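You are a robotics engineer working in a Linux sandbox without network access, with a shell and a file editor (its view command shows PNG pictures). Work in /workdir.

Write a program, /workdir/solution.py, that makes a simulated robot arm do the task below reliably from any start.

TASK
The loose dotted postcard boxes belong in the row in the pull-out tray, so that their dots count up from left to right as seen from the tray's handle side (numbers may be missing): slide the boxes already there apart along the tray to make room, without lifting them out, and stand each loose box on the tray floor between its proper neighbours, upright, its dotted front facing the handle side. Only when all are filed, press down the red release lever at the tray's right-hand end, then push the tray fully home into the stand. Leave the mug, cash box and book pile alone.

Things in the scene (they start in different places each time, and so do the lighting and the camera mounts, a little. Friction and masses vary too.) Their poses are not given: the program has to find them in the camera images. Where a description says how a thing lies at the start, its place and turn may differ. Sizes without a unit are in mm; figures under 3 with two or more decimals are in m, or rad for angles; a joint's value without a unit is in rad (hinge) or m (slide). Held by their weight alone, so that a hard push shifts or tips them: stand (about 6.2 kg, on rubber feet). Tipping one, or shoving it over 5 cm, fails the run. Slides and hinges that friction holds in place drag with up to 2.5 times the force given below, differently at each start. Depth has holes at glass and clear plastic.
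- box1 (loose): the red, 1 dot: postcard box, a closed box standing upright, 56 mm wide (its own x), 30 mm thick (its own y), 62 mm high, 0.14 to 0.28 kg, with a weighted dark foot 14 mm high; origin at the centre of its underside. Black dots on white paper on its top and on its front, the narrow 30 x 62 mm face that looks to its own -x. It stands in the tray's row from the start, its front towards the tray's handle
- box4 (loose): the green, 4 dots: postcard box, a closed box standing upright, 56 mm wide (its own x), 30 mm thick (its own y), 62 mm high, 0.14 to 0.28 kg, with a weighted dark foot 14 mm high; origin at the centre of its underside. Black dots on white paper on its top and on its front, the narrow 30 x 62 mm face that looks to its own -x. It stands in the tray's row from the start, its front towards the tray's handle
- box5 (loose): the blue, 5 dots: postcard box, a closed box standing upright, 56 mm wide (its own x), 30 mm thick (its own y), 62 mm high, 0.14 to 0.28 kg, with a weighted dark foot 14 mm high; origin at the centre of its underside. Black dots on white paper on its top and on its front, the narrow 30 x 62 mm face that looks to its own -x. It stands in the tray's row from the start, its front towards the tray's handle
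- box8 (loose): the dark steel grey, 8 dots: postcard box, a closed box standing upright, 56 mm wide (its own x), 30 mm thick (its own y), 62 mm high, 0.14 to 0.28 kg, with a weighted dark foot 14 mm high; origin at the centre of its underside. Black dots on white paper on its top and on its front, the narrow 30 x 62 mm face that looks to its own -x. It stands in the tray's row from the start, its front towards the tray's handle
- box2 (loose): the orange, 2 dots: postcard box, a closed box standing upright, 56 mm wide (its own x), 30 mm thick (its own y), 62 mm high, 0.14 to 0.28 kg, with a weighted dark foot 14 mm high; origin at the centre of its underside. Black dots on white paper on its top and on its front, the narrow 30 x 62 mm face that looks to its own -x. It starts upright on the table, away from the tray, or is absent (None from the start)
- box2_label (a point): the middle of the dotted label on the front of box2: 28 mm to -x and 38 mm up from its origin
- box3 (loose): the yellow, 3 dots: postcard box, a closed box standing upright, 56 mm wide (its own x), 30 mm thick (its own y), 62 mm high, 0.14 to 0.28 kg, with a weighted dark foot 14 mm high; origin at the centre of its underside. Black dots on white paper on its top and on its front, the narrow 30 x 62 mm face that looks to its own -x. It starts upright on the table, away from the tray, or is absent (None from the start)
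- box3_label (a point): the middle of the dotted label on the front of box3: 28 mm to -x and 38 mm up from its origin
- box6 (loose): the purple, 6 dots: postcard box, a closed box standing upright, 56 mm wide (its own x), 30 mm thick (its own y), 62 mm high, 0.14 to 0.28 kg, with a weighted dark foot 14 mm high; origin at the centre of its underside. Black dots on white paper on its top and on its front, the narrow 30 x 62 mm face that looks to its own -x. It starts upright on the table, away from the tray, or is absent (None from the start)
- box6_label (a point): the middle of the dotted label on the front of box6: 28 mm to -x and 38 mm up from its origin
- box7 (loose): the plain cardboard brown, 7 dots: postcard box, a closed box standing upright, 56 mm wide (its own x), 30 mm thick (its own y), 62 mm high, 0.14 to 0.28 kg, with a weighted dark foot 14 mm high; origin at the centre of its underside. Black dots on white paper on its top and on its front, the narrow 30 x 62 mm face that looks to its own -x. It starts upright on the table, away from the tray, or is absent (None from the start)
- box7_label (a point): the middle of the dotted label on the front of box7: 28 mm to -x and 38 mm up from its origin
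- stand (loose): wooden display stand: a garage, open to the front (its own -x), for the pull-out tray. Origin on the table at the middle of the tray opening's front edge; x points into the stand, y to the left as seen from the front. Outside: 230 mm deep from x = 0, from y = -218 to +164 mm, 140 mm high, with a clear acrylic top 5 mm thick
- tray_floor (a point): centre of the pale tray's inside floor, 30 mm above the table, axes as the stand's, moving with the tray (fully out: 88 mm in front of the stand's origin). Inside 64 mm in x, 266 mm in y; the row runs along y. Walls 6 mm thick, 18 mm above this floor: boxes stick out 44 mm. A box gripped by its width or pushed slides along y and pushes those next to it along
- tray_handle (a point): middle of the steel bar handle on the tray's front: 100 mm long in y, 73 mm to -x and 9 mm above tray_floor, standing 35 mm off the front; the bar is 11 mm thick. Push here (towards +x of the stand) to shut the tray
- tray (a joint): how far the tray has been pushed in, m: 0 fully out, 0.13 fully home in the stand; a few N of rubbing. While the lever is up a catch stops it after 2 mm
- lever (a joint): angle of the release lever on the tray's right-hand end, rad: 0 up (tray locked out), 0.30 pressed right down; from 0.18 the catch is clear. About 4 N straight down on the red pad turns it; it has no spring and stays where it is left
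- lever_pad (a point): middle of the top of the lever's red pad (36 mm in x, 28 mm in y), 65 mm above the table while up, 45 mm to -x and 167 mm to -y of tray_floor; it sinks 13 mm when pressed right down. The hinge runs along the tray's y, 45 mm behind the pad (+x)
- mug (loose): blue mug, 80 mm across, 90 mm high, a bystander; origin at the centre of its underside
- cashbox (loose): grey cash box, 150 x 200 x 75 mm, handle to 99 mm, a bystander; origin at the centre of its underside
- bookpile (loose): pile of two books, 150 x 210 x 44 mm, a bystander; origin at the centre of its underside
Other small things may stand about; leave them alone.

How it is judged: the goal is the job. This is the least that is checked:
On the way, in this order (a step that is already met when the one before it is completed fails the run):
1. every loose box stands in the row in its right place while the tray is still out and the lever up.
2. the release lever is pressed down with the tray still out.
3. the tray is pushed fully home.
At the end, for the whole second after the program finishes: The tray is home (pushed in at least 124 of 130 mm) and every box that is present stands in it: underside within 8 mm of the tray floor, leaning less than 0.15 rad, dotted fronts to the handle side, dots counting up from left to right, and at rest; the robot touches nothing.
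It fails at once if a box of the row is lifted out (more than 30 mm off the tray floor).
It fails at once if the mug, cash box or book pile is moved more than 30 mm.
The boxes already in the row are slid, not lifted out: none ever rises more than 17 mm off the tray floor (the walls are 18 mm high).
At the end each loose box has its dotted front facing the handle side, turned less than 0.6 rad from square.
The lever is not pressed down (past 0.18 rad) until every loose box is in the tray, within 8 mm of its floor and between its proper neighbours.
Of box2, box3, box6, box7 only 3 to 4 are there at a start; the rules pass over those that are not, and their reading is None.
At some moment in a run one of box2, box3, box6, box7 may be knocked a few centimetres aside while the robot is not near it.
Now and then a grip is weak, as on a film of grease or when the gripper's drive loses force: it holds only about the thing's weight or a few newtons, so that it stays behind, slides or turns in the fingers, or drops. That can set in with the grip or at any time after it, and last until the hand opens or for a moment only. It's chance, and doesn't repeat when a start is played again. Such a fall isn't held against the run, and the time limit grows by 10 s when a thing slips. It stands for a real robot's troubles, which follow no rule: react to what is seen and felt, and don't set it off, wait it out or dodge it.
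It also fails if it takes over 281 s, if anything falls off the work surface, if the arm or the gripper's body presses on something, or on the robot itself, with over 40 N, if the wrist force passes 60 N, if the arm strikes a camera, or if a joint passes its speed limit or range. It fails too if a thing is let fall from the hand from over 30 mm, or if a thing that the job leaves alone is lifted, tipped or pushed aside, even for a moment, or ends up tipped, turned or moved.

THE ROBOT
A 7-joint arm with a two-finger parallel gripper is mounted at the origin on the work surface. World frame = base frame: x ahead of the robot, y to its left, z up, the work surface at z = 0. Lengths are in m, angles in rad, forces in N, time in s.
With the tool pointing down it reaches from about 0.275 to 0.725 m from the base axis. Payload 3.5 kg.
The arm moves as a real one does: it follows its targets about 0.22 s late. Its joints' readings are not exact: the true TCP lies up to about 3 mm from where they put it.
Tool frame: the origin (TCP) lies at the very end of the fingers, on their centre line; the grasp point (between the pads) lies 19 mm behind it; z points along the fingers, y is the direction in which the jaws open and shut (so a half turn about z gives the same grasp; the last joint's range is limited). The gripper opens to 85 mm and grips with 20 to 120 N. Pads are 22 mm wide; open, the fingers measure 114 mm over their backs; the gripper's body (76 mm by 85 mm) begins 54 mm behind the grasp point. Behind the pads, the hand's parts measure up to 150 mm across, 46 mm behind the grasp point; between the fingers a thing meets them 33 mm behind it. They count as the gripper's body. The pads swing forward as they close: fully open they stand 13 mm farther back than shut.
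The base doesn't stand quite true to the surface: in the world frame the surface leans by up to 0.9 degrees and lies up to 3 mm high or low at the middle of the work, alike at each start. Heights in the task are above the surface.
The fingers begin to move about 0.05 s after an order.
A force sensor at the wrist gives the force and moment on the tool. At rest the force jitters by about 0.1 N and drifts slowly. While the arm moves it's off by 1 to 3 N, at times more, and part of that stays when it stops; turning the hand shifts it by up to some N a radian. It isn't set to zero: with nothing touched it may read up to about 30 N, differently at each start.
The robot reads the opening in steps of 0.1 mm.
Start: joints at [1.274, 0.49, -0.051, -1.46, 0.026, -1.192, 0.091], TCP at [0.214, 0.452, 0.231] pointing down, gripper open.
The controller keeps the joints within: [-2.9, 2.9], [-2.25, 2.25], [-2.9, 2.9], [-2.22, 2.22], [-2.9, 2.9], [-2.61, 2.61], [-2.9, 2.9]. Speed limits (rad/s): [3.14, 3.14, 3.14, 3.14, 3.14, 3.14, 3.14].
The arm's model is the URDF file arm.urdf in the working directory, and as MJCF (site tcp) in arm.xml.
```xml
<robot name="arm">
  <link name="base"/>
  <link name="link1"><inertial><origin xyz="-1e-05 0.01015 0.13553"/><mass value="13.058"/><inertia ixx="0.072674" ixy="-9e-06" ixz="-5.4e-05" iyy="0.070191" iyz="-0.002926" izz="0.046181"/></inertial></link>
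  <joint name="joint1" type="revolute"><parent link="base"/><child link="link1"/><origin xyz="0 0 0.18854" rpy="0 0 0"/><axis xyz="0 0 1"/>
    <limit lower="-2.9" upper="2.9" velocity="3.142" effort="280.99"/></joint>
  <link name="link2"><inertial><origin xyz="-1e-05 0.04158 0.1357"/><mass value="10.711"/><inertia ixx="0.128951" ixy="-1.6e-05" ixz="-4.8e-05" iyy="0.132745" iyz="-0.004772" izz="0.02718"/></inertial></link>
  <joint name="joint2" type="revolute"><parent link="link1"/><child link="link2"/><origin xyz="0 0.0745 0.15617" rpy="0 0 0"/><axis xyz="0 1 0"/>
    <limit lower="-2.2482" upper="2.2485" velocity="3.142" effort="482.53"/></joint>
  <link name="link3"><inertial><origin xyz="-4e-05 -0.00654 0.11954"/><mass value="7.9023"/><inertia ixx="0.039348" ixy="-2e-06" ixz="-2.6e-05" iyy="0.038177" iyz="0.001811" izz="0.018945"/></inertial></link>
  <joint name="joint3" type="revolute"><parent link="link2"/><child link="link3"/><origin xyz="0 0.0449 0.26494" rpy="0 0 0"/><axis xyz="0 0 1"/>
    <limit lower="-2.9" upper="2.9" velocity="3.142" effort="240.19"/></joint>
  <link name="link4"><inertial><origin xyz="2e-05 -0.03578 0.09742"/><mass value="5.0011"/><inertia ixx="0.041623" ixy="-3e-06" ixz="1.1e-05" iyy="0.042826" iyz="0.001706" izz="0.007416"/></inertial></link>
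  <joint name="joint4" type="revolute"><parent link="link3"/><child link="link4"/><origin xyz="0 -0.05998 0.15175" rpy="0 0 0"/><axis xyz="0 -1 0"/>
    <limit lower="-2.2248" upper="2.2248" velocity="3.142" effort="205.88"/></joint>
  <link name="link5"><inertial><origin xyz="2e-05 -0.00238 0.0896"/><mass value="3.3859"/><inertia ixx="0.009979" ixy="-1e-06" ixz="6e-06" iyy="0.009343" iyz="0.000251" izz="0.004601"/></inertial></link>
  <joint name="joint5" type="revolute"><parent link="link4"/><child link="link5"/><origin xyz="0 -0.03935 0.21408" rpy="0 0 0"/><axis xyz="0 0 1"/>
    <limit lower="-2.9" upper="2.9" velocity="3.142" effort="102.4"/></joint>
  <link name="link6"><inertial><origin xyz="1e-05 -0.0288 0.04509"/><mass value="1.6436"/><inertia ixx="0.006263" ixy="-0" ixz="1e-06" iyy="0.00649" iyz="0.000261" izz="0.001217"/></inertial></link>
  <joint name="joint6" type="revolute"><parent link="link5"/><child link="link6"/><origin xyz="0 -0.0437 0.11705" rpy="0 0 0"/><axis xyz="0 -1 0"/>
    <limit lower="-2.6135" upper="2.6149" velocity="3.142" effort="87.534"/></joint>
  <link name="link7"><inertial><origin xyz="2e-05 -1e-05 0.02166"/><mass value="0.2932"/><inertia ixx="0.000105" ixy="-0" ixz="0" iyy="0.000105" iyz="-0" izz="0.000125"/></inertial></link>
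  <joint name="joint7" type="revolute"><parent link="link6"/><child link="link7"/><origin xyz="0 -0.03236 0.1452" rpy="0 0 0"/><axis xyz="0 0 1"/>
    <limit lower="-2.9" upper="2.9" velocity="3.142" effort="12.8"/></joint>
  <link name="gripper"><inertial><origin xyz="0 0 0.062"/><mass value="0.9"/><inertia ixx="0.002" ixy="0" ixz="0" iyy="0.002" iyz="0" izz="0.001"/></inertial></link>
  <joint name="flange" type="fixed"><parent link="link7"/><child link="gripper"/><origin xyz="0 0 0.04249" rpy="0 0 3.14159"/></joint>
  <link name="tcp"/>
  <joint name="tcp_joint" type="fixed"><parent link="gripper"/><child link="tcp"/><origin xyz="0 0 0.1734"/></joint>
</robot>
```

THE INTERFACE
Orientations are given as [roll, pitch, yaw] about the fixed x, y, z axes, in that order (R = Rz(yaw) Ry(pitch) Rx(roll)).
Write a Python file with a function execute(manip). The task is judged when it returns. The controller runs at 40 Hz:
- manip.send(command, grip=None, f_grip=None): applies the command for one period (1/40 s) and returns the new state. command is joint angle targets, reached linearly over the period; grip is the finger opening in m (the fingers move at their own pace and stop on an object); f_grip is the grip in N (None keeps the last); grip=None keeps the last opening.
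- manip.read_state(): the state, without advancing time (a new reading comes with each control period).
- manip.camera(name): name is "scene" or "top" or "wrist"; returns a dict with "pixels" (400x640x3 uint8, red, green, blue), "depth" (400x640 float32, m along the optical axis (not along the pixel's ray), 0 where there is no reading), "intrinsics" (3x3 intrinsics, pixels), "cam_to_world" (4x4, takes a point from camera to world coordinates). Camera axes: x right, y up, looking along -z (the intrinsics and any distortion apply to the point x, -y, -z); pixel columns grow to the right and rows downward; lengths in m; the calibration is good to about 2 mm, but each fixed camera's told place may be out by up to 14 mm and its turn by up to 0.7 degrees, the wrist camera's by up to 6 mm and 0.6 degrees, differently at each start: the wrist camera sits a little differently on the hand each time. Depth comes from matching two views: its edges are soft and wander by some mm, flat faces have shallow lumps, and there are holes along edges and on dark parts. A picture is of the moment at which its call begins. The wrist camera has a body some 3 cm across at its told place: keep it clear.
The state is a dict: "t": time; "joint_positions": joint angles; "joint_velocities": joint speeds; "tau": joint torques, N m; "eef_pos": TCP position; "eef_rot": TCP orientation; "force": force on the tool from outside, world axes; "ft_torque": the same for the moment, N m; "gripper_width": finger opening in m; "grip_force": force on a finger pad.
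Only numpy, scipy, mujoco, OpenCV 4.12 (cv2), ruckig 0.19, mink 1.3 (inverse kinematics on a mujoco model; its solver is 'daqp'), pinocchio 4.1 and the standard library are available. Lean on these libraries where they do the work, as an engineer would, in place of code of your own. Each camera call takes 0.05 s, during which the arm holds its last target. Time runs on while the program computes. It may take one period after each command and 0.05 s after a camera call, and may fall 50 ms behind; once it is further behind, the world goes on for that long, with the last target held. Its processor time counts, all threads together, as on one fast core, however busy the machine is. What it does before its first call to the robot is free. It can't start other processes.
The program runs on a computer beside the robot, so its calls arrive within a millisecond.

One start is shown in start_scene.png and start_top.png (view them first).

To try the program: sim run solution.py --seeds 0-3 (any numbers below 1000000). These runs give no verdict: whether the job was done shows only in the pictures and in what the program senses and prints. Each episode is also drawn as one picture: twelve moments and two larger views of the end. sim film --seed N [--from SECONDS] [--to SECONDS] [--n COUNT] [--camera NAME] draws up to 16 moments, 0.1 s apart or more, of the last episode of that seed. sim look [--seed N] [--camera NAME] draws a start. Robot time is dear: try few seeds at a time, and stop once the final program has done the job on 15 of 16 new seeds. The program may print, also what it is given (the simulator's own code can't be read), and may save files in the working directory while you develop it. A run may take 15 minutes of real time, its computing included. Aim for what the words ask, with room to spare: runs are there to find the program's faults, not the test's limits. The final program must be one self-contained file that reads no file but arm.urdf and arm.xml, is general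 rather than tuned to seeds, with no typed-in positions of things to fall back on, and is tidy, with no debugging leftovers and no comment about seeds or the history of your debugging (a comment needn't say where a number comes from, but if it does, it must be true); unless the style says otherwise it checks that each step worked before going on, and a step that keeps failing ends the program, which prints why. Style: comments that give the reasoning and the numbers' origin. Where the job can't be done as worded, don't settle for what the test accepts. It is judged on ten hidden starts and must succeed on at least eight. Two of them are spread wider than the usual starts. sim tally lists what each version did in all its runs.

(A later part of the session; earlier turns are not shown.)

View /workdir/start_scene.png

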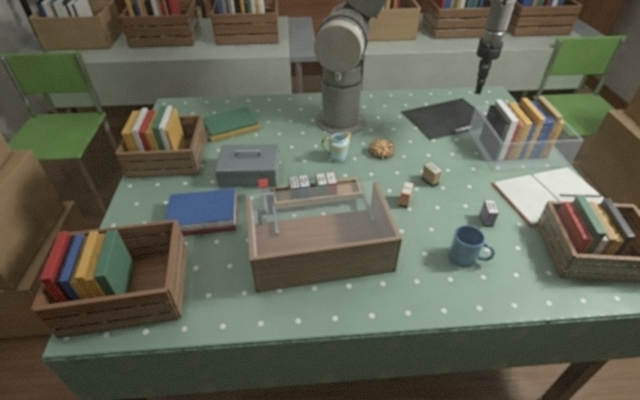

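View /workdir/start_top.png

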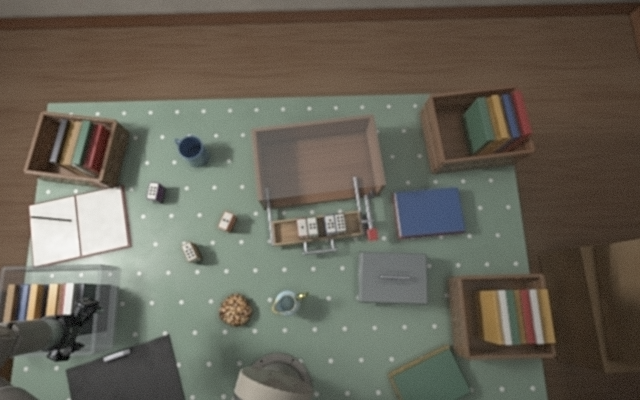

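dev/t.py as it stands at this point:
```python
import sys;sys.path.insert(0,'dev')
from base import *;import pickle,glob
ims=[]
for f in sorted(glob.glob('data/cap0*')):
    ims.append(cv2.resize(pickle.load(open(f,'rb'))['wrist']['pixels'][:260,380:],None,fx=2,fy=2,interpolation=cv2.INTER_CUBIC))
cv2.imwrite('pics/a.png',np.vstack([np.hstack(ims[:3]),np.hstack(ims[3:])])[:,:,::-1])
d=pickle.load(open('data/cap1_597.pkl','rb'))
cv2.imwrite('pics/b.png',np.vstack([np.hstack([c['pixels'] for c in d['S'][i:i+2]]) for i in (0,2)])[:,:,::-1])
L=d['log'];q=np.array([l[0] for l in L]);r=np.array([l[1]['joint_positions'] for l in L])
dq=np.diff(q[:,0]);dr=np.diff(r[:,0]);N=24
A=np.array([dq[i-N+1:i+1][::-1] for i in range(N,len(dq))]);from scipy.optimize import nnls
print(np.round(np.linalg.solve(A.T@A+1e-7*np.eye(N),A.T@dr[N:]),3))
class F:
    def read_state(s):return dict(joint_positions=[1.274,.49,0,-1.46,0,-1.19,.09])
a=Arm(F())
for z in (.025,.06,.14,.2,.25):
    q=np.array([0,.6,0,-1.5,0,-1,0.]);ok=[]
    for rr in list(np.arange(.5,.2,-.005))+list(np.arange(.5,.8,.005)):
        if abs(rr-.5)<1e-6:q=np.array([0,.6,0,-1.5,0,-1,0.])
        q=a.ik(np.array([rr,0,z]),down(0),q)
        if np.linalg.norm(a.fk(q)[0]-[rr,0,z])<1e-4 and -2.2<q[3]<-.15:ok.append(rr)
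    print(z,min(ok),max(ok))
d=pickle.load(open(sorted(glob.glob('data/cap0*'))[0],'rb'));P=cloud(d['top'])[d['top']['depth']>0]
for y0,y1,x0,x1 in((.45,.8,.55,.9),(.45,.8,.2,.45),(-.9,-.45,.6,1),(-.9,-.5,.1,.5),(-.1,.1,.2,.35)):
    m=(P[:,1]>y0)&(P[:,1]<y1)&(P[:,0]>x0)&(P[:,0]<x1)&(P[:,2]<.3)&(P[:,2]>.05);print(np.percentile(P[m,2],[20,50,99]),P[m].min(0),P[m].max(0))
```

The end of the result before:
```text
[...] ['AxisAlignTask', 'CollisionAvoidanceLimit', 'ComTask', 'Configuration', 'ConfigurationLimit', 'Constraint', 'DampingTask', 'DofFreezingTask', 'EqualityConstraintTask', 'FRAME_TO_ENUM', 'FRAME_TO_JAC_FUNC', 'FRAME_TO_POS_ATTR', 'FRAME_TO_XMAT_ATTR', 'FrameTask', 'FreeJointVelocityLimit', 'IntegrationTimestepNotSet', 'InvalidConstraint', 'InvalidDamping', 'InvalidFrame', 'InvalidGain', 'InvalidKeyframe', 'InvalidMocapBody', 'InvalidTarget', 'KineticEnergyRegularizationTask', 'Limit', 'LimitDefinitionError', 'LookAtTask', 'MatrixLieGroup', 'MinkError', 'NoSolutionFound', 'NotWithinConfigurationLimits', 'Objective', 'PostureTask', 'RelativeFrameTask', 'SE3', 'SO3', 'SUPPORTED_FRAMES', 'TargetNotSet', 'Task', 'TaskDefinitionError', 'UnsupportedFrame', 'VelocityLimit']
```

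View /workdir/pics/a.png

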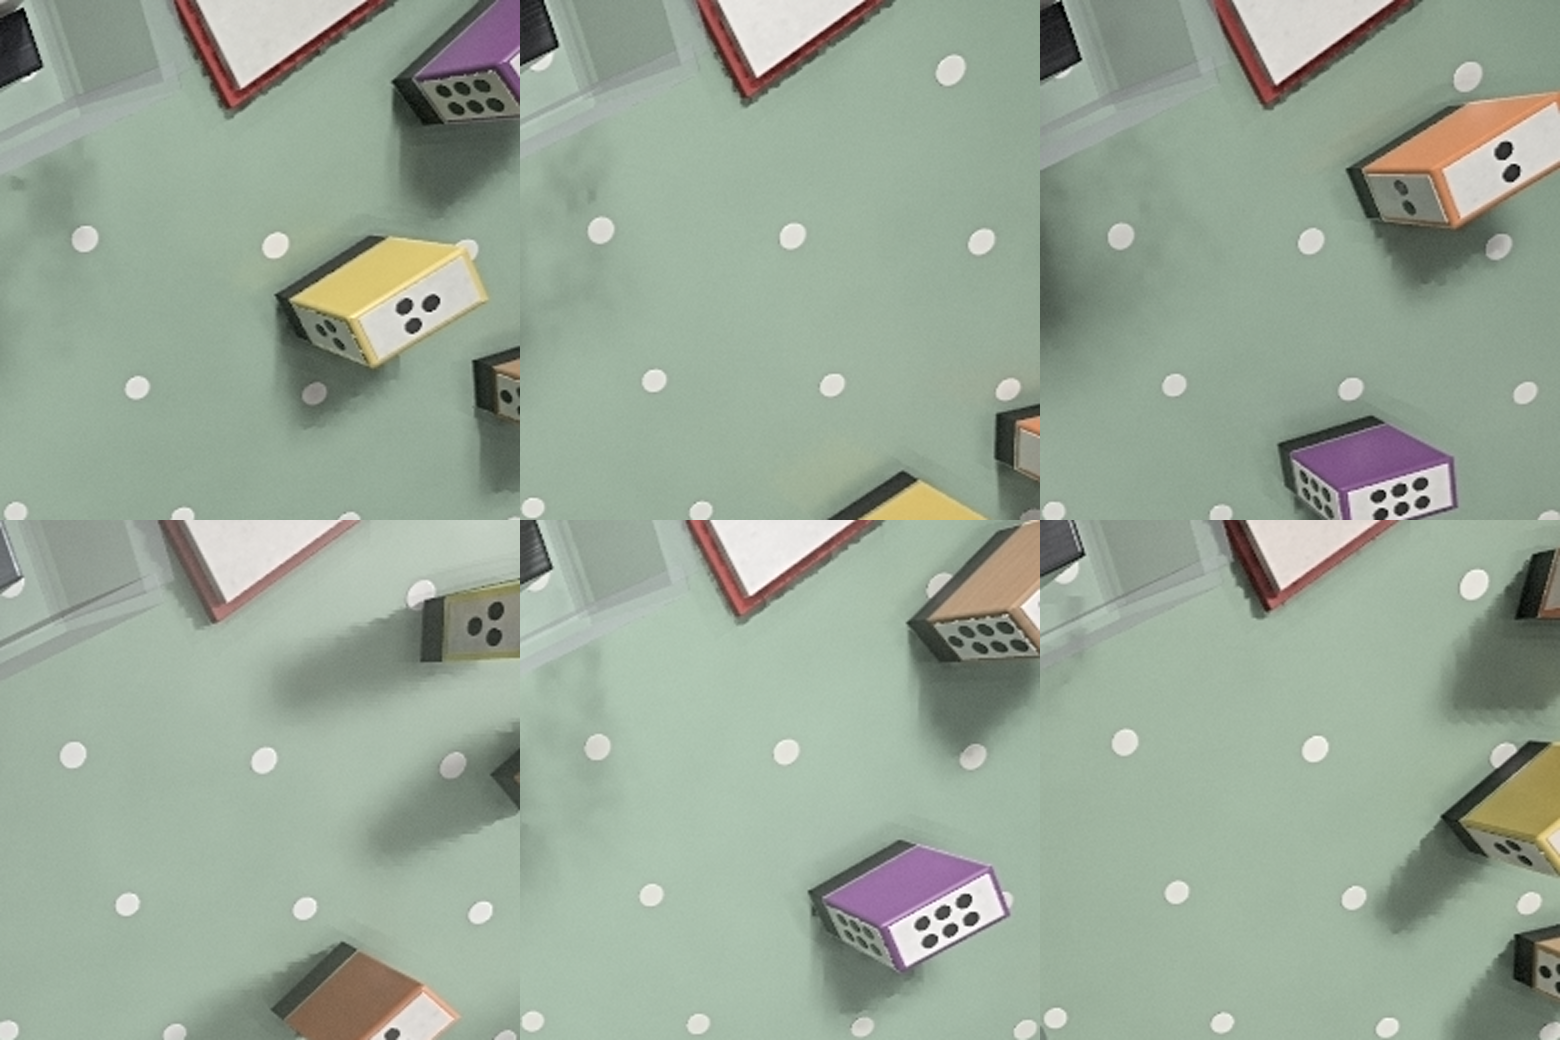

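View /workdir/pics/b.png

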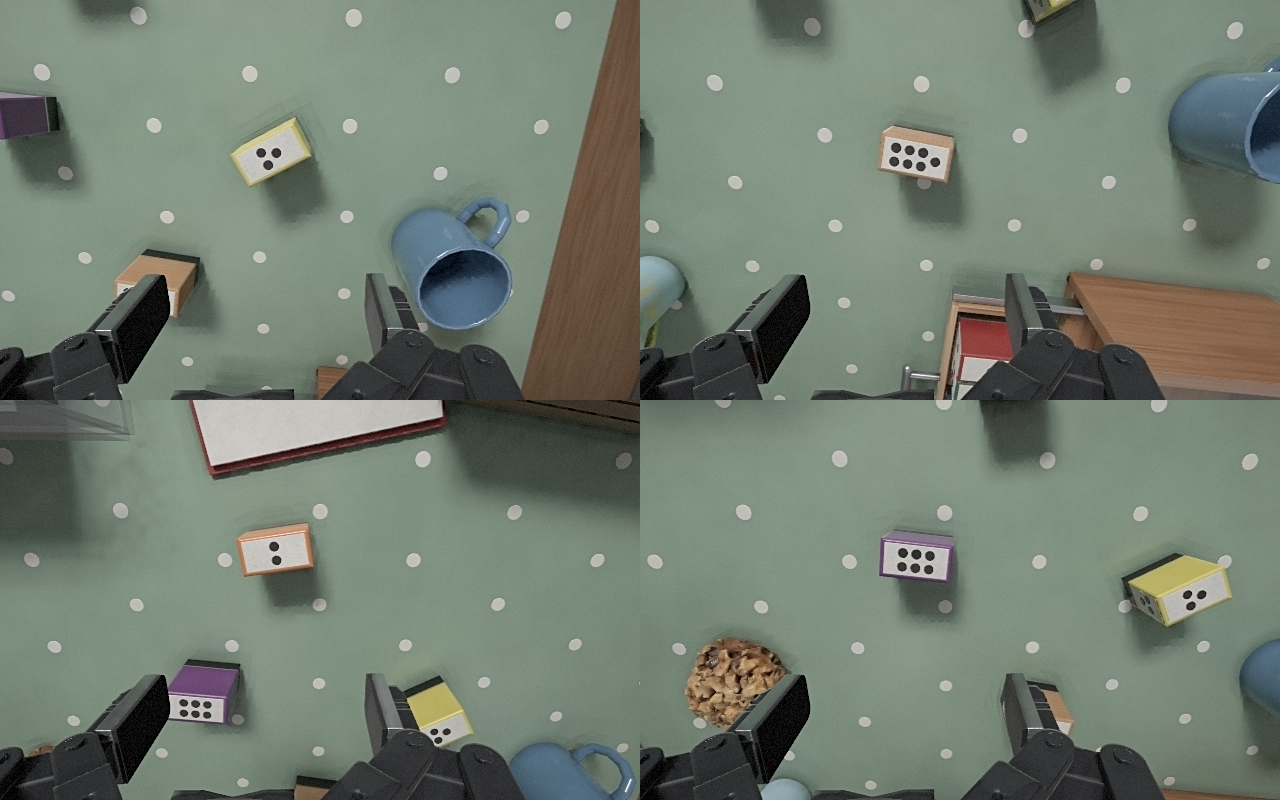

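```bash
cd /workdir; cat > solution.py <<'E'
"""File the loose postcard boxes in the tray's row, press the release lever and shut the tray.

The top camera only says roughly where things are. Everything the hand touches is measured with
the wrist camera, whose mounting is calibrated on the row at the start. The work is a loop of
"look at the row, do the next thing it needs", so a slip or a knock just leads to another round.

Lengths are in m, angles in rad, forces in N. Poses are 4x4 matrices. A box's frame has the task's
axes but sits at the box's centre; the tray's frame is tray_floor with the tray out.
"""
from dataclasses import dataclass
from functools import cache
from itertools import product

import cv2
import mink
import mujoco
import numpy as np
import ruckig
from scipy.cluster.hierarchy import fclusterdata
from scipy.optimize import least_squares
from scipy.spatial.transform import Rotation

# ---- Sizes given in the task ----
PERIOD = 1 / 40
BOX = np.array([0.056, 0.030, 0.062])
HALF = BOX / 2
FOOT = 0.014
ROW_NUMBERS, LOOSE_NUMBERS = (1, 4, 5, 8), (2, 3, 6, 7)
FLOOR = 0.030                                 # tray floor above the table
WALL = 0.018                                  # wall tops above the tray floor
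INSIDE = np.array([0.032, 0.133])             # half the tray's inside
OUTSIDE = INSIDE + 0.006
HANDLE = np.array([-0.073, 0.0, 0.009])
BAR_RADIUS = 0.0055
LEVER_PAD = np.array([-0.045, -0.167, 0.035])
LEVER_SINK = 0.013
TRAVEL = 0.130
STAND_LOW, STAND_HIGH = np.array([0.088, -0.218, -FLOOR]), np.array([0.318, 0.164, 0.140 - FLOOR])
OPEN = 0.085
PAD_HALF = 0.011

# ---- The labels, measured in wrist pictures ----
DOT_RADIUS, DOT_PITCH = 0.0039, 0.0107
TOP_PAPER, FRONT_PAPER = (0.051, 0.025), (0.043, 0.025)

# ---- Choices ----
GRIP_DEPTH = 0.034    # TCP below a box's top: most of the pad bears, and the tips stay 10 mm over the walls
GRIP_FORCE = 40.0     # well over ten times the heaviest box's weight
ROOM = 0.007          # gap made on each side of a new box; eight boxes leave 26 mm for three such gaps
CRUISE = 0.170        # TCP height for travel: over the stand, the tallest thing between boxes and tray
FAST, NEAR, CREEP = 0.35, 0.06, 0.006         # speeds: in the open, close to things, feeling for contact
TRIES = 6             # setbacks allowed for one step


class Setback(Exception):
    """A step went wrong in a way that another look and another try may mend."""


class Failure(Exception):
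    """The job cannot be finished."""


# ======================================================================================
# Geometry
# ======================================================================================
def shift(x=0.0, y=0.0, z=0.0):
    T = np.eye(4)
    T[:3, 3] = x, y, z
    return T


def twist(rotvec):
    T = np.eye(4)
    T[:3, :3] = Rotation.from_rotvec(rotvec).as_matrix()
    return T


def turn(axis, angle):
    return twist(angle * np.eye(3)["xyz".index(axis)])


def down(yaw):
    """Tool pointing down, with the camera's side (tool x) towards `yaw`."""
    return turn("z", yaw) @ turn("x", np.pi)


inv = np.linalg.inv
norm = np.linalg.norm


def apply(T, points):
    return points @ T[:3, :3].T + T[:3, 3]


def wrap(angle):
    return (angle + np.pi) % (2 * np.pi) - np.pi


def yaw_of(T):
    return np.arctan2(T[1, 0], T[0, 0])


def lean_of(T):
    return np.arccos(np.clip(T[2, 2], -1, 1))


def frame(origin, z, x=(1.0, 0.0, 0.0)):
    """Pose with the given z axis, and its x axis as near to `x` as that allows."""
    z = z / norm(z)
    y = np.cross(z, x)
    y /= norm(y)
    T = shift(*origin)
    T[:3, :3] = np.c_[np.cross(y, z), y, z]
    return T


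def fit_plane(points, facing):
    """Centre and normal of the best plane, the normal on the side of the point `facing`."""
    centre = points.mean(0, dtype=float)
    normal = np.linalg.eigh(np.cov(points.T))[1][:, 0]
    return centre, normal * np.sign(normal @ (facing - centre))


def block_distance(points, low, high):
    """Distance of points from an axis-aligned block, negative inside."""
    d = np.maximum(low - points, points - high)
    return norm(np.maximum(d, 0), axis=-1) + np.minimum(d.max(-1), 0)


def grid(*axes):
    return np.stack(np.meshgrid(*axes, indexing="ij"), -1)


def hand_blocks(opening):
    """The hand as blocks in the tool frame, from the task's figures and the wrist camera's view of it."""
    tip = -0.013 * (opening / OPEN) ** 2.5    # the pads stand farther back as they open
    jaw = opening / 2
    return [((-0.012, jaw, -0.06), (0.012, jaw + 0.015, tip)),
            ((-0.012, -jaw - 0.015, -0.06), (0.012, -jaw, tip)),
            ((-0.020, -jaw - 0.033, -0.11), (0.020, jaw + 0.033, tip - 0.041)),    # knuckles
            ((-0.040, -0.065, -0.13), (0.040, 0.065, -0.073)),                     # body
            ((0.0, 0.0, -0.18), (0.102, 0.045, -0.123)),                           # camera and bracket
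            ((-0.055, -0.055, -0.30), (0.055, 0.055, -0.13)),                      # wrist
            ((-0.100, -0.100, -0.45), (0.100, 0.100, -0.28))]


def hand_clearance(T, opening, obstacles):
    """Free space round the hand at pose T. The three nearest points are ignored as depth noise."""
    local = apply(inv(T), obstacles)
    local = local[(np.abs(local[:, :2]).max(1) < 0.14) & (local[:, 2] < 0.03)]
    if len(local) < 4:
        return 0.03
    gaps = np.min([block_distance(local, *block) for block in hand_blocks(opening)], axis=0)
    return min(0.03, np.partition(gaps, 3)[3])


# ======================================================================================
# The arm
# ======================================================================================
class Arm:
    """Straight, force-guarded tool moves. `T` is the commanded TCP pose."""

    def __init__(self, manip):
        model = mujoco.MjModel.from_xml_path("arm.xml")
        # Keep away from a straight elbow and a straight wrist, where the joints would race.
        model.jnt_range[3, 1] = -0.12
        model.jnt_range[5, 1] = -0.15
        self.config = mink.Configuration(model)
        self.task = mink.FrameTask("tcp", "site", position_cost=1.0, orientation_cost=0.3, lm_damping=0.1)
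        self.limits = [mink.ConfigurationLimit(model, min_distance_from_limits=0.03)]
        # With joint 3 still, each tool pose has one posture, so the arm's own errors repeat.
        self.frozen = [mink.DofFreezingTask(model, [2])]
        self.manip = manip
        self.state = manip.read_state()
        self.q = np.array(self.state["joint_positions"])
        self.home = self.q.copy()
        self.T = self.fk(self.q)
        self.opening = OPEN
        self.held_width = None

    def fk(self, q):
        self.config.update(q)
        return self.config.get_transform_frame_to_world("tcp", "site").as_matrix()

    def ik(self, T, q):
        """Joint angles near q that give the pose T, or None."""
        self.config.update(q)
        self.task.set_target(mink.SE3.from_matrix(T))
        for _ in range(20):
            if norm(self.task.compute_error(self.config)) < 2e-5:
                return self.config.q
            speed = mink.solve_ik(self.config, [self.task], 1.0, "daqp", 1e-8,
                                  limits=self.limits, constraints=self.frozen)
            self.config.integrate_inplace(speed, 1.0)
        return None

    @staticmethod
    def heading(T):
        """The tool's yaw, unwrapped about the arm's direction so that joint 7 turns the way it can."""
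        azimuth = np.arctan2(T[1, 3], T[0, 3])
        return azimuth + wrap(np.arctan2(T[0, 1], -T[1, 1]) - azimuth)

    def reaches(self, T):
        q = self.home.copy()
        q[0] = np.arctan2(T[1, 3], T[0, 3])
        q[6] = np.clip(q[0] - self.heading(T), -2.8, 2.8)
        return self.ik(T, q) is not None

    def measured(self):
        return self.fk(np.array(self.state["joint_positions"]))

    def force(self):
        return np.array(self.state["force"])

    def step(self):
        self.state = self.manip.send(self.q, grip=self.opening, f_grip=GRIP_FORCE)
        if self.held_width and self.state["gripper_width"] < self.held_width - 0.005:
            self.held_width = None
            raise Setback("the box slipped out of the fingers")

    def wait(self, seconds):
        for _ in range(round(seconds / PERIOD)):
            self.step()

    def arrived(self):
        return (np.abs(self.state["joint_positions"] - self.q).max() < 6e-4
                and np.abs(self.state["joint_velocities"]).max() < 0.02)

    def halt(self):
        """Stop where the arm is, not where its late-followed target has got to."""
        self.q = np.array(self.state["joint_positions"])
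        self.T = self.fk(self.q)
        self.wait(0.4)

    def line(self, goal):
        """Pose along the straight way to `goal` as a function of 0..1, and the fastest joint's rate on it."""
        start = self.T
        yaw0, yaw1 = self.heading(start), self.heading(goal)
        tilt0 = (turn("z", -yaw0) @ start)[:3, :3]
        tilt1 = (turn("z", -yaw1) @ goal)[:3, :3]
        tilting = Rotation.from_matrix(tilt1 @ tilt0.T).as_rotvec()
        way = goal[:3, 3] - start[:3, 3]

        def pose(s):
            T = shift(*(start[:3, 3] + s * way))
            T[:3, :3] = (turn("z", yaw0 + s * (yaw1 - yaw0)) @ twist(s * tilting))[:3, :3] @ tilt0
            return T

        knots = 2 + int(norm(way) / 0.025 + (abs(yaw1 - yaw0) + norm(tilting)) / 0.3)
        q, rate = self.q, 1e-6
        for s in np.arange(1, knots + 1) / knots:
            q_next = self.ik(pose(s), q)
            if q_next is None:
                raise Setback("a move would leave the arm's reach")
            q, rate = q_next, max(rate, knots * np.abs(q_next - q).max())
        return pose, rate

    def move(self, goal, speed=FAST, bump=15.0, touch=None, give=(), watch=None, settle=True):
        """Move straight to `goal`.

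        bump:  a change of force this large stops the move as a Setback.
        touch: a force this large against the travel ends the move, and True is returned.
        give:  directions along which the hand yields to force.
        watch: called five times a second; may raise a Setback.
        """
        pose, rate = self.line(goal)
        way = goal[:3, 3] - self.T[:3, 3]
        length = max(norm(way), 1e-6)
        plan, profile = ruckig.InputParameter(1), ruckig.Trajectory(1)
        plan.target_position = [1.0]
        plan.max_velocity = [min(speed / length, 1.7 / rate, 20.0)]    # about half the joints' limit
        plan.max_acceleration = [min(1.0 / length, 5.0 / rate, 100.0)]
        plan.max_jerk = [8 * plan.max_acceleration[0]]
        ruckig.Ruckig(1).calculate(plan, profile)
        steps = int(profile.duration / PERIOD) + 1

        rest, yielded = self.force(), np.zeros(3)
        for k in range(1, steps + (32 if settle else 0) + 1):
            T = shift(*yielded) @ pose(profile.at_time(min(k * PERIOD, profile.duration))[0][0])
            q = self.ik(T, self.q)
            if q is None:
                raise Setback("a move would leave the arm's reach")
            self.T, self.q = T, q
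            self.step()
            push = self.force() - rest
            if touch and -push @ way / length > touch:
                self.halt()
                return True
            if norm(push) > bump:
                self.halt()
                raise Setback(f"the hand met something ({norm(push):.0f} N)")
            for axis in give:
                # Below 3 N is the sensor's error in motion; the gain is low because the arm lags.
                along = push @ axis
                yielded += axis * (along - np.clip(along, -3, 3)) * 1.5e-4 * PERIOD
            if watch and k % 8 == 0:
                watch()
            if k >= steps and self.arrived():
                break
        return False

    def jaws(self, opening):
        """Set the opening and wait until the fingers have stopped."""
        self.held_width, self.opening = None, opening
        self.wait(0.15)
        for _ in range(60):
            before = self.state["gripper_width"]
            self.wait(0.05)
            if abs(self.state["gripper_width"] - before) < 3e-4:
                break

    def grip(self, width):
        self.jaws(0.0)
        self.wait(0.15)
        if abs(self.state["gripper_width"] - width) > 0.004:
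            raise Setback(f"the fingers closed to {1000 * self.state['gripper_width']:.0f} mm, not on the box")
        self.held_width = width


# ======================================================================================
# Pictures
# ======================================================================================
class View:
    """One picture with its point cloud, and the table as this picture sees it."""

    def __init__(self, shot, correction=np.eye(4)):
        self.rgb = shot["pixels"]
        self.K = np.array(shot["intrinsics"])
        self.T = shot["cam_to_world"] @ correction
        self.eye = self.T[:3, 3]
        raw = shot["depth"]
        self.valid = raw > 0
        # Pinholes in the depth take their neighbours' mean; large holes stay 0.
        filled = cv2.blur(raw, (5, 5)) / np.maximum(cv2.blur(self.valid.astype(np.float32), (5, 5)), 1e-3)
        self.depth = np.where(self.valid, raw, filled)
        rows, cols = np.indices(raw.shape, dtype=np.float32)
        self.points = self.rays(cols, rows).astype(np.float32) * self.depth[..., None] + self.eye.astype(np.float32)
        # White paper is bright in all three colours; the dots and every body colour are dark in one.
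        red, green, blue = cv2.split(self.rgb)
        self.whiteness = cv2.min(cv2.min(red, green), blue).astype(np.float32)
        self.brightness = cv2.max(cv2.max(red, green), blue).astype(np.float32)

    def rays(self, cols, rows):
        (fx, _, cx), (_, fy, cy) = self.K[:2]
        return np.stack([(cols - cx) / fx, (cy - rows) / fy, -np.ones_like(cols)], -1) @ self.T[:3, :3].T

    def on_plane(self, cols, rows, plane):
        """Where pixels' rays meet the z = 0 plane of a frame, in that frame."""
        eye = apply(inv(plane), self.eye)
        rays = self.rays(np.asarray(cols, float), np.asarray(rows, float)) @ plane[:3, :3]
        return eye - rays * (eye[2] / rays[..., 2:])

    def sample(self, image, points):
        """Values of `image` where a 2-d array of world points is seen; NaN outside the picture."""
        cols, rows, _ = project(self.K, self.T, points)
        return cv2.remap(image, cols.astype(np.float32), rows.astype(np.float32), cv2.INTER_LINEAR,
                         borderValue=np.nan)

    def depth_error(self, points):
        """How far behind these points the seen surface lies: negative where they are hidden."""
        return self.sample(self.depth, points) - project(self.K, self.T, points)[2]

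    def table(self, tolerance=0.0025):
        """Frame of the commonest near-level plane about z = 0."""
        cloud = self.points[::5, ::5][self.valid[::5, ::5]]
        cloud = cloud[np.abs(cloud[:, 2]) < 0.05]
        if len(cloud) < 300:
            raise Setback("the table is not in view")
        rng = np.random.default_rng(0)
        a, b, c = cloud[rng.integers(len(cloud), size=(3, 60))]
        normals = np.cross(b - a, c - a)
        normals /= norm(normals, axis=1, keepdims=True) + 1e-12
        votes = (np.abs(cloud @ normals.T - (a * normals).sum(1)) < tolerance).sum(0)
        best = np.argmax(votes * (np.abs(normals[:, 2]) > 0.997))
        centre, normal = a[best], normals[best]
        for _ in range(3):
            centre, normal = fit_plane(cloud[np.abs((cloud - centre) @ normal) < tolerance], self.eye)
        return frame([0, 0, centre @ normal / normal[2]], normal)

    def solid(self):
        """Mask of trustworthy depth: not the false points that soft edges string out along the rays."""
        kernel = np.ones((3, 3), np.uint8)
        step = cv2.morphologyEx(self.depth, cv2.MORPH_GRADIENT, kernel)
        return self.valid & (step < 8 * self.depth / self.K[0, 0])


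def project(K, camera, points):
    """Column, row and depth of world points for a camera pose."""
    x, y, z = np.moveaxis(apply(inv(camera), points), -1, 0)
    return K[0, 2] - K[0, 0] * x / z, K[1, 2] + K[1, 1] * y / z, -z


def correlation(a, b):
    """Normalised correlation over the last two axes, ignoring NaNs in a."""
    seen = np.isfinite(a)
    count = np.maximum(seen.sum((-2, -1), keepdims=True), 1)
    a, b = (np.where(seen, v - np.where(seen, v, 0).sum((-2, -1), keepdims=True) / count, 0) for v in (a, b))
    return (a * b).sum((-2, -1)) / np.sqrt((a * a).sum((-2, -1)) * (b * b).sum((-2, -1)) + 1e-9)


# ---- Boxes ----
@dataclass
class Box:
    number: int
    T: np.ndarray
    front_known: bool    # an even number's top label looks the same after a half turn


def dot_layout(number):
    """Dot centres on a label: pairs in a line along its length, an odd dot last."""
    along = (np.arange((number + 1) // 2) - (number - 1) // 2 / 2) * DOT_PITCH
    pairs = [(u, side * DOT_PITCH / 2) for u in along[:number // 2] for side in (-1, 1)]
    return np.array(pairs + [(along[-1], 0.0)] * (number % 2))


@cache
def label_template(number, paper, pixel):
    """Points of a label and a 2 mm border in the label's frame, and how white each should be."""
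    u, v = (np.arange(-n, n + 1) * pixel for n in (round((side / 2 + 0.002) / pixel) for side in paper))
    points = grid(u, v, [0.0])[:, :, 0]
    flat = points[..., :2]
    on_paper = np.clip(0.5 - block_distance(flat, -np.array(paper) / 2, np.array(paper) / 2) / pixel, 0, 1)
    to_dot = norm(flat[:, :, None] - dot_layout(number), axis=-1).min(-1)
    on_dot = np.clip(0.5 + (DOT_RADIUS - to_dot) / pixel, 0, 1)
    return points, (0.35 + 0.65 * on_paper - 0.8 * on_dot).astype(np.float32)


def find_dots(view):
    """World positions of round, dot-sized dark spots on a pale, colourless ground."""
    paper = cv2.morphologyEx(view.whiteness, cv2.MORPH_CLOSE, np.ones((31, 31), np.uint8))
    dots = []
    for level in (0.55, 0.72, 0.88):          # glare can bleach a black dot to light grey
        mask = (view.whiteness < level * paper).astype(np.uint8)
        for outline in cv2.findContours(mask, cv2.RETR_LIST, cv2.CHAIN_APPROX_NONE)[0]:
            if not 12 <= len(outline) <= 110:
                continue
            (col, row), (minor, major), _ = cv2.fitEllipse(outline)
            if not (minor > 0.4 * major and 4 < col < mask.shape[1] - 5 and 4 < row < mask.shape[0] - 5):
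                continue
            at = round(row), round(col)
            size = (major + 1) * view.depth[at] / view.K[0, 0] / (2 * DOT_RADIUS)
            fill = cv2.contourArea(outline) / (np.pi / 4 * minor * major)
            if not (mask[at] and 0.75 < size < 1.45 and 0.85 < fill < 1.1):
                continue
            rim = np.round((outline[:, 0] - (col, row)) * 1.35 + (col, row)).astype(int)
            rim = tuple(np.clip(rim[:, ::-1], 0, np.array(mask.shape) - 1).T)
            point = view.eye + view.rays(np.array(col), np.array(row)) * view.depth[at]
            if (np.median(view.whiteness[rim] / (view.brightness[rim] + 1)) > 0.78
                    and all(norm(point - other) > DOT_RADIUS for other in dots)):
                dots.append(point)
    return np.array(dots)


def read_top_label(view, dots):
    """The box whose top label carries this group of dots, or None if it is no whole top label."""
    number, middle = len(dots), dots.mean(0)
    col, row, depth = project(view.K, view.T, middle)
    reach = int(0.045 * view.K[0, 0] / depth)
    window = np.s_[max(int(row) - reach, 0):int(row) + reach, max(int(col) - reach, 0):int(col) + reach]
    cloud = view.points[window][view.valid[window]]
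    patch = cloud[norm(cloud - middle, axis=1) < 0.011]
    if number > 8 or len(patch) < 40:
        return None
    centre, normal = fit_plane(patch, view.eye)
    start = frame(middle - normal * ((middle - centre) @ normal), normal, view.T[:3, 0])

    # Try every turn about the dots' middle, then let image alignment settle place and turn.
    points, white = label_template(number, TOP_PAPER, 0.001)
    trials = [start @ turn("z", a) @ shift(*-dot_layout(number).mean(0)) for a in np.radians(range(0, 360, 6))]
    seen = view.sample(view.whiteness, np.concatenate([apply(T, points) for T in trials]))
    T = trials[np.argmax(correlation(seen.reshape(len(trials), *white.shape), white))]
    pixel = 0.0005
    points, white = label_template(number, TOP_PAPER, pixel)
    for _ in range(2):
        patch = cloud[(np.abs(apply(inv(T), cloud)) < (0.023, 0.0105, 0.003)).all(1)]
        if len(patch) < 80:
            return None
        centre, normal = fit_plane(patch, view.eye)
        ray = T[:3, 3] - view.eye
        T = frame(view.eye + ray * ((centre - view.eye) @ normal) / (ray @ normal), normal, T[:3, 0])
        seen = view.sample(view.whiteness, apply(T, points))
        if np.isnan(seen).any():
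            return None
        try:
            score, warp = cv2.findTransformECC(white, seen, np.eye(2, 3, dtype=np.float32), cv2.MOTION_EUCLIDEAN,
                                               (cv2.TERM_CRITERIA_COUNT | cv2.TERM_CRITERIA_EPS, 15, 1e-4), None, 3)
        except cv2.error:
            return None
        mid = (np.array(white.shape[::-1]) - 1) / 2
        across, along = (warp @ [*mid, 1] - mid) * pixel
        T = T @ shift(along, across) @ turn("z", -np.arctan2(warp[1, 0], warp[0, 0]))

    # A front label has the same dots but shorter paper, and a half-hidden label has too few dots:
    # so the paper must be bright and in the plane wherever this reading says that it is.
    paper = cv2.erode((white > 0.99).astype(np.uint8), np.ones((7, 7), np.uint8)) > 0
    seen = view.sample(view.whiteness, apply(T, points))[paper]
    off_plane = np.abs(view.depth_error(apply(T, points))[paper]) > 0.008
    if score < 0.7 or np.mean(~(seen > 0.6 * np.median(seen))) > 0.03 or off_plane.mean() > 0.1:
        return None
    return Box(number, T @ shift(z=-HALF[2]), front_known=number % 2 == 1)


def find_boxes(view):
    """The boxes whose top labels this picture shows, by number."""
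    dots = find_dots(view)
    if len(dots) < 2:
        groups = np.ones(len(dots))
    else:    # dots of one label are at most 12 mm from the next, those of two labels at least 14 mm
        groups = fclusterdata(dots, 0.0133, "distance")
    boxes = (read_top_label(view, dots[groups == g]) for g in np.unique(groups))
    return {box.number: box for box in boxes if box}


# The front label's frame in the box's: its middle is 38 mm above the underside, its odd dot lowest.
FRONT_LABEL = shift(-HALF[0], 0, 0.038 - HALF[2]) @ turn("y", np.pi / 2) @ turn("x", np.pi)


def settle_front(view, box):
    """Decide which end is the front from whichever narrow face the picture shows well enough."""
    points, white = label_template(box.number, FRONT_PAPER, 0.001)
    for T in (box.T, box.T @ turn("z", np.pi)):
        label = T @ FRONT_LABEL
        eye = apply(inv(label), view.eye)
        world = apply(label, points)
        if eye[2] < 0.3 * norm(eye) or np.mean(view.depth_error(world) > -0.015) < 0.9:
            continue
        seen = view.sample(view.whiteness, world)
        likeness = correlation(seen, white)
        greyness = np.nanmedian((seen / (view.sample(view.brightness, world) + 1))[white > 0.99])
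        if likeness > 0.45 and greyness > 0.7:
            box.T, box.front_known = T, True
        elif likeness < 0.25 and greyness < 0.7:
            box.T, box.front_known = T @ turn("z", np.pi), True
        if box.front_known:
            return


# ---- The stand and the tray ----
def find_stand(view, table):
    """Rough tray frame from the top camera, to which the stand's acrylic top is a hole in the depth."""
    holes = cv2.morphologyEx((~view.valid).astype(np.uint8), cv2.MORPH_OPEN, np.ones((9, 9), np.uint8))
    lid = table @ shift(z=STAND_HIGH[2] + FLOOR)
    size, middle = (STAND_HIGH - STAND_LOW)[:2], (STAND_HIGH + STAND_LOW)[:2] / 2
    found = []
    for outline in cv2.findContours(holes, cv2.RETR_EXTERNAL, cv2.CHAIN_APPROX_NONE)[0]:
        flat = view.on_plane(*outline[:, 0].T, lid)[:, :2]
        centre, sides, angle = cv2.minAreaRect(flat.astype(np.float32))
        yaw = np.radians(angle) + (np.pi / 2 if sides[0] > sides[1] else 0)
        misfit = np.abs(np.sort(sides) - size).max() + np.sqrt(abs(np.prod(sides) - cv2.contourArea(
            flat.astype(np.float32)))) / 4
        for T in (table @ shift(*centre, FLOOR) @ turn("z", yaw + k * np.pi) @ shift(*-middle) for k in (0, 1)):
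            # The open side is the one with the tray's raised floor in front of it.
            floor = apply(T, grid(np.linspace(-0.02, 0.02, 5), np.linspace(-0.1, 0.1, 21), [0.0])[:, :, 0])
            if misfit < 0.07:
                found.append((np.mean(view.depth_error(floor) < 0.015) - misfit, T))
    if not found:
        raise Failure("the top camera does not show the stand")
    return max(found, key=lambda f: f[0])[1]


def find_lever_pad(view, tray):
    """Middle of the red pad's top, in the tray frame."""
    red, green, blue = np.moveaxis(view.rgb.astype(np.float32), -1, 0)
    rows, cols = np.nonzero((red > 1.3 * green) & (red > 1.3 * blue) & (green < 1.2 * blue) & view.valid)
    cloud = apply(inv(tray), view.points[rows, cols])
    near = (np.abs(cloud - LEVER_PAD) < (0.045, 0.045, 0.022)).all(1)
    count, parts, stats, _ = cv2.connectedComponentsWithStats(
        cv2.dilate(mask_of(view, rows[near], cols[near]), np.ones((3, 3), np.uint8)))
    if count < 2:
        raise Setback("the lever's red pad is not in view")
    near &= parts[rows, cols] == 1 + np.argmax(stats[1:, cv2.CC_STAT_AREA])
    height = np.median(cloud[near, 2])
    flat = view.on_plane(cols[near], rows[near], tray @ shift(z=height))
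    low, high = np.percentile(flat, [1, 99], axis=0)
    # Seen from over the tray, the far edge is the top's own; the near one blends into the pad's side.
    return np.array([(low[0] + high[0]) / 2, low[1] + 0.014, height])


def mask_of(view, rows, cols):
    mask = np.zeros(view.valid.shape, np.uint8)
    mask[rows, cols] = 1
    return mask


def fit_tray(view, guess):
    """Tray frame from a picture taken over its middle: x and yaw from the long walls, y from the red pad."""
    table = view.table()
    rough = inv(table) @ guess
    tray = table @ shift(*rough[:2, 3], FLOOR) @ turn("z", yaw_of(rough))
    height = apply(inv(table), view.points)[..., 2].astype(np.float32)
    along, outward = np.arange(-0.105, 0.106, 0.003), np.arange(0.0, 0.06, 0.00025)
    for _ in range(2):
        edges = []
        for side in (-1, 1):
            # Walk outwards at wall-top level until the depth has fallen half way to the table.
            walk = apply(tray, grid(side * outward, along, [WALL])[:, :, 0])
            edges.append(side * outward[np.argmax(view.sample(height, walk) < (FLOOR + WALL) / 2, axis=0)])
        good = np.abs(edges[1] - edges[0] - 2 * OUTSIDE[0]) < 0.006    # not at the handle's posts
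        if good.sum() < 15:
            raise Setback("the tray's walls are not in view")
        slope, offset = np.polyfit(along[good], (edges[0] + edges[1])[good] / 2, 1)
        tray = tray @ shift(offset) @ turn("z", -np.arctan(slope))
    return tray @ shift(y=find_lever_pad(view, tray)[1] - LEVER_PAD[1])


def calibrate(shots):
    """Correction to the wrist camera's told pose that makes the row and the table agree between pictures."""
    views = [View(shot) for shot in shots]
    labels = [{n: apply(inv(v.T) @ box.T, np.array([0, 0, HALF[2]])) for n, box in find_boxes(v).items()}
              for v in views]
    normals = [v.T[:3, :3].T @ v.table()[:3, 2] for v in views]
    shared = set(ROW_NUMBERS).intersection(*labels)
    if len(shared) < 2:
        raise Setback("too few of the row's boxes were read to calibrate the camera")

    def misfit(x):
        cameras = [v.T @ shift(*x[:3]) @ twist(x[3:]) for v in views]
        places = np.array([[apply(T, seen[n]) for n in shared] for T, seen in zip(cameras, labels)])
        ups = np.array([T[:3, :3] @ normal for T, normal in zip(cameras, normals)])
        # Each term is scaled by its expected error; the last keeps what the views cannot tell as told.
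        return np.r_[(places - places.mean(0)).ravel() / 3e-4, (ups - ups.mean(0)).ravel() / 1e-3,
                     x / np.repeat([0.004, 0.007], 3)]

    fit = least_squares(misfit, np.zeros(6), x_scale=0.005)
    if np.sqrt(np.mean(fit.fun ** 2)) > 3:
        raise Setback("the calibration pictures disagree")
    return shift(*fit.x[:3]) @ twist(fit.x[3:])
E
cat > dev/t.py <<'E'
import sys;sys.path.insert(0,'.')
from solution import *;import pickle,glob,time
np.set_printoptions(precision=1,suppress=True)
for f in sorted(glob.glob('data/cap0*')):
    d=pickle.load(open(f,'rb'));v=View(d['top']);tb=v.table(.008);T=find_stand(v,tb);print(T[:3,3]*1000,round(yaw_of(T),3),tb[:3,2]*1000)
    v=View(d['wrist']);bs=find_boxes(v)
    for b in bs.values():
        b.front_known=False;settle_front(v,b);print('   ',b.number,b.T[:3,3]*1000,np.degrees([yaw_of(b.T),lean_of(b.T)]),b.front_known)
for f in ('data/cap1_614.pkl','data/cap1_597.pkl'):
    d=pickle.load(open(f,'rb'));S={c['tag']:c for c in d['S']}
    C=calibrate([S[k] for k in('t1','t3','t4')]);print(C[:3,3]*1000,Rotation.from_matrix(C[:3,:3]).as_rotvec()*1000)
    v=View(d['top']);g=find_stand(v,v.table(.008));T=fit_tray(View(S['t3'],C),g);print(g[:3,3]*1000,T[:3,3]*1000,yaw_of(g),yaw_of(T),find_lever_pad(View(S['t3'],C),T)*1000)
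    for c in d['S']:
        t0=time.process_time();v=View(c,C);t1=time.process_time();bs=find_boxes(v);t2=time.process_time()
        print(c['tag'],'%.3f %.3f'%(t1-t0,t2-t1),*['| %d %s %s'%(n,(inv(T)@b.T)[:3,3]*1000,np.degrees([yaw_of(inv(T)@b.T),lean_of(inv(T)@b.T)])) for n,b in sorted(bs.items())])
E
python3 dev/t.py
```

```text
[ 608.  -203.7   44.9] -0.115 [   8.4    5.3 1000. ]
    3 [466.1 349.1  29.4] [10.6  0.3] False
[582.9 -61.8  34.1] 0.021 [ 16.3  16.2 999.7]
    3 [445.  204.8  30.2] [14.9  1.7] False
[ 596.4 -187.4   30.4] -0.133 [ 16.9   6.  999.8]
    6 [419.6 263.3  30.5] [-6.6  1.3] True
[566.1  27.7  21.3] 0.124 [ 15.5  -3.1 999.9]
    2 [434.9 242.6  30.7] [26.8  1.4] False
[ 559.  -190.8   17.2] -0.129 [ 17.9   7.5 999.8]
    6 [464.5 297.5  22.8] [8.1 0.9] True
[522.4 -22.4  23.9] -0.069 [ 13.6   7.3 999.9]
[0.5 4.1 1.4] [0.6 5.4 1.6]
[ 607.9 -203.6   45.1] [ 599.9 -205.9   30.4] -0.11526959531893163 -0.12245934174465631 [ -45.7 -167.    34.3]
box0 0.030 0.178 | 7 [-98.5 459.9   0.6] [1.  0.4]
box1 0.031 0.135 | 3 [-199.2  541.3    0.3] [17.3  0.4] | 6 [-129.   636.5    0.4] [28.3  0.2] | 7 [-100.7  459.7    0.2] [0.8 1.1]
box2 0.006 0.059 | 3 [-198.3  541.     0.7] [17.5  0.1] | 7 [-99.6 459.5   0.4] [1.1 0.3]
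t1 0.006 0.086 | 1 [-0.6 91.3 31.3] [0.2 0.2] | 4 [-0.5 60.8 31.2] [179.8   0.3] | 5 [-0.7 17.1 31.3] [-0.3  0.4] | 8 [ -0.8 -13.   31.3] [-0.3  0.2]
t2 0.006 0.060 | 4 [-0.5 60.7 30.9] [0.  0.1] | 5 [-0.6 17.3 31. ] [-0.4  0.2] | 8 [ -0.8 -13.3  31.1] [-0.4  0.4]
t3 0.006 0.070 | 1 [-0.3 91.6 31.2] [-179.8    0.5] | 4 [-0.4 61.1 31.2] [-0.   0.4] | 5 [-0.6 17.4 31.3] [0.  0.1] | 8 [ -0.6 -12.6  31.4] [179.8   0.5]
t4 0.006 0.071 | 1 [-0.5 90.9 31.2] [179.5   0.4] | 4 [-0.4 60.9 31.2] [179.4   0.3] | 5 [-0.8 17.3 31.2] [-0.1  0.3] | 8 [ -0.9 -12.6  31.2] [-0.3  0.3]
t5 0.006 0.076 | 1 [-0.4 90.6 30.7] [179.7   0.8] | 4 [-0.6 60.8 30.9] [179.4   0.1] | 5 [-0.6 17.3 30.9] [-0.4  0.2] | 8 [ -0.8 -13.   31. ] [179.5   0.1]
w70 0.006 0.081 | 1 [-0.5 90.7 30.8] [-179.9    0.4] | 4 [-0.3 60.9 30.9] [179.7   0.3] | 5 [-0.7 17.5 30.9] [-0.3  0.2] | 8 [ -0.8 -12.8  30.9] [179.5   0.2]
w56 0.006 0.067 | 5 [-0.7 17.6 30.9] [-0.3  0.3] | 8 [ -0.8 -13.   31. ] [179.5   0.3]
w30 0.006 0.055 | 5 [-0.6 17.2 30.9] [-0.3  0.3] | 8 [ -0.8 -12.9  30.9] [-0.4  0.1]
w0 0.006 0.047 | 5 [-0.7 17.6 30.9] [-0.3  0.4] | 8 [ -0.8 -13.   30.9] [-0.4  0.3]
[-2.   2.5  0.9] [ 3.  -7.2 -3. ]
[ 596.3 -187.4   30.6] [ 584.1 -183.    33.3] -0.13304951914474142 -0.1416306108774124 [ -43.8 -167.    34.5]
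box0 0.017 0.255 | 3 [  8.9 423.    0.2] [35.3  0.1]
box1 0.029 0.084 | 7 [-87.8 278.    0.7] [-3.1  0.6]
box2 0.006 0.046 | 2 [-165.6  573.9    0.2] [-164.     0.8]
box3 0.005 0.063 | 3 [  7.8 423.    0.1] [35.3  0.2] | 6 [-221.9  422.     0.5] [-178.5    0.3]
t1 0.005 0.082 | 4 [-0.8 76.5 31.2] [-0.4  0.1] | 5 [-0.7  8.3 31.2] [0.2 0.4] | 8 [ -0.5 -21.9  31.3] [0.2 0.6]
t2 0.005 0.048 | 5 [-0.6  8.  30.8] [0.3 0.1] | 8 [ -0.6 -22.2  30.8] [0.1 0.1]
t3 0.006 0.060 | 1 [ -0.6 106.9  31.1] [-0.2  0.2] | 4 [-0.8 76.6 31.1] [-0.1  0.3] | 5 [-0.6  8.1 31.1] [0.2 0.3] | 8 [ -0.6 -22.2  31.2] [-0.1  0.2]
t4 0.005 0.057 | 1 [ -0.8 106.7  31. ] [0.1 0.3] | 4 [-0.8 76.3 30.9] [179.9   0.3] | 5 [-0.8  8.3 31.1] [0.2 0.3] | 8 [ -0.7 -22.1  31.1] [179.9   0.2]
t5 0.005 0.062 | 1 [ -1.  106.8  30.5] [0.1 0.2] | 4 [-0.9 76.6 30.6] [-179.9    0.3] | 5 [-0.7  8.  30.7] [-0.   0.2] | 8 [ -0.6 -22.1  30.7] [179.8   0.2]
w70 0.005 0.062 | 4 [-0.9 76.5 30.7] [-179.9    0.3] | 5 [-0.6  8.  30.6] [-0.   0.2] | 8 [ -0.6 -22.1  30.7] [-0.1  0.2]
w56 0.005 0.070 | 5 [-0.7  8.  30.6] [0.1 0.1] | 8 [ -0.6 -22.1  30.7] [-0.1  0.2]
w30 0.005 0.039 | 5 [-0.7  8.  30.6] [0.1 0.3] | 8 [ -0.7 -22.   30.7] [0.  0.2]
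w0 0.005 0.073 | 5 [-0.7  8.2 30.7] [0.1 0.2] | 8 [ -0.7 -22.1  30.7] [-0.  0.]
```

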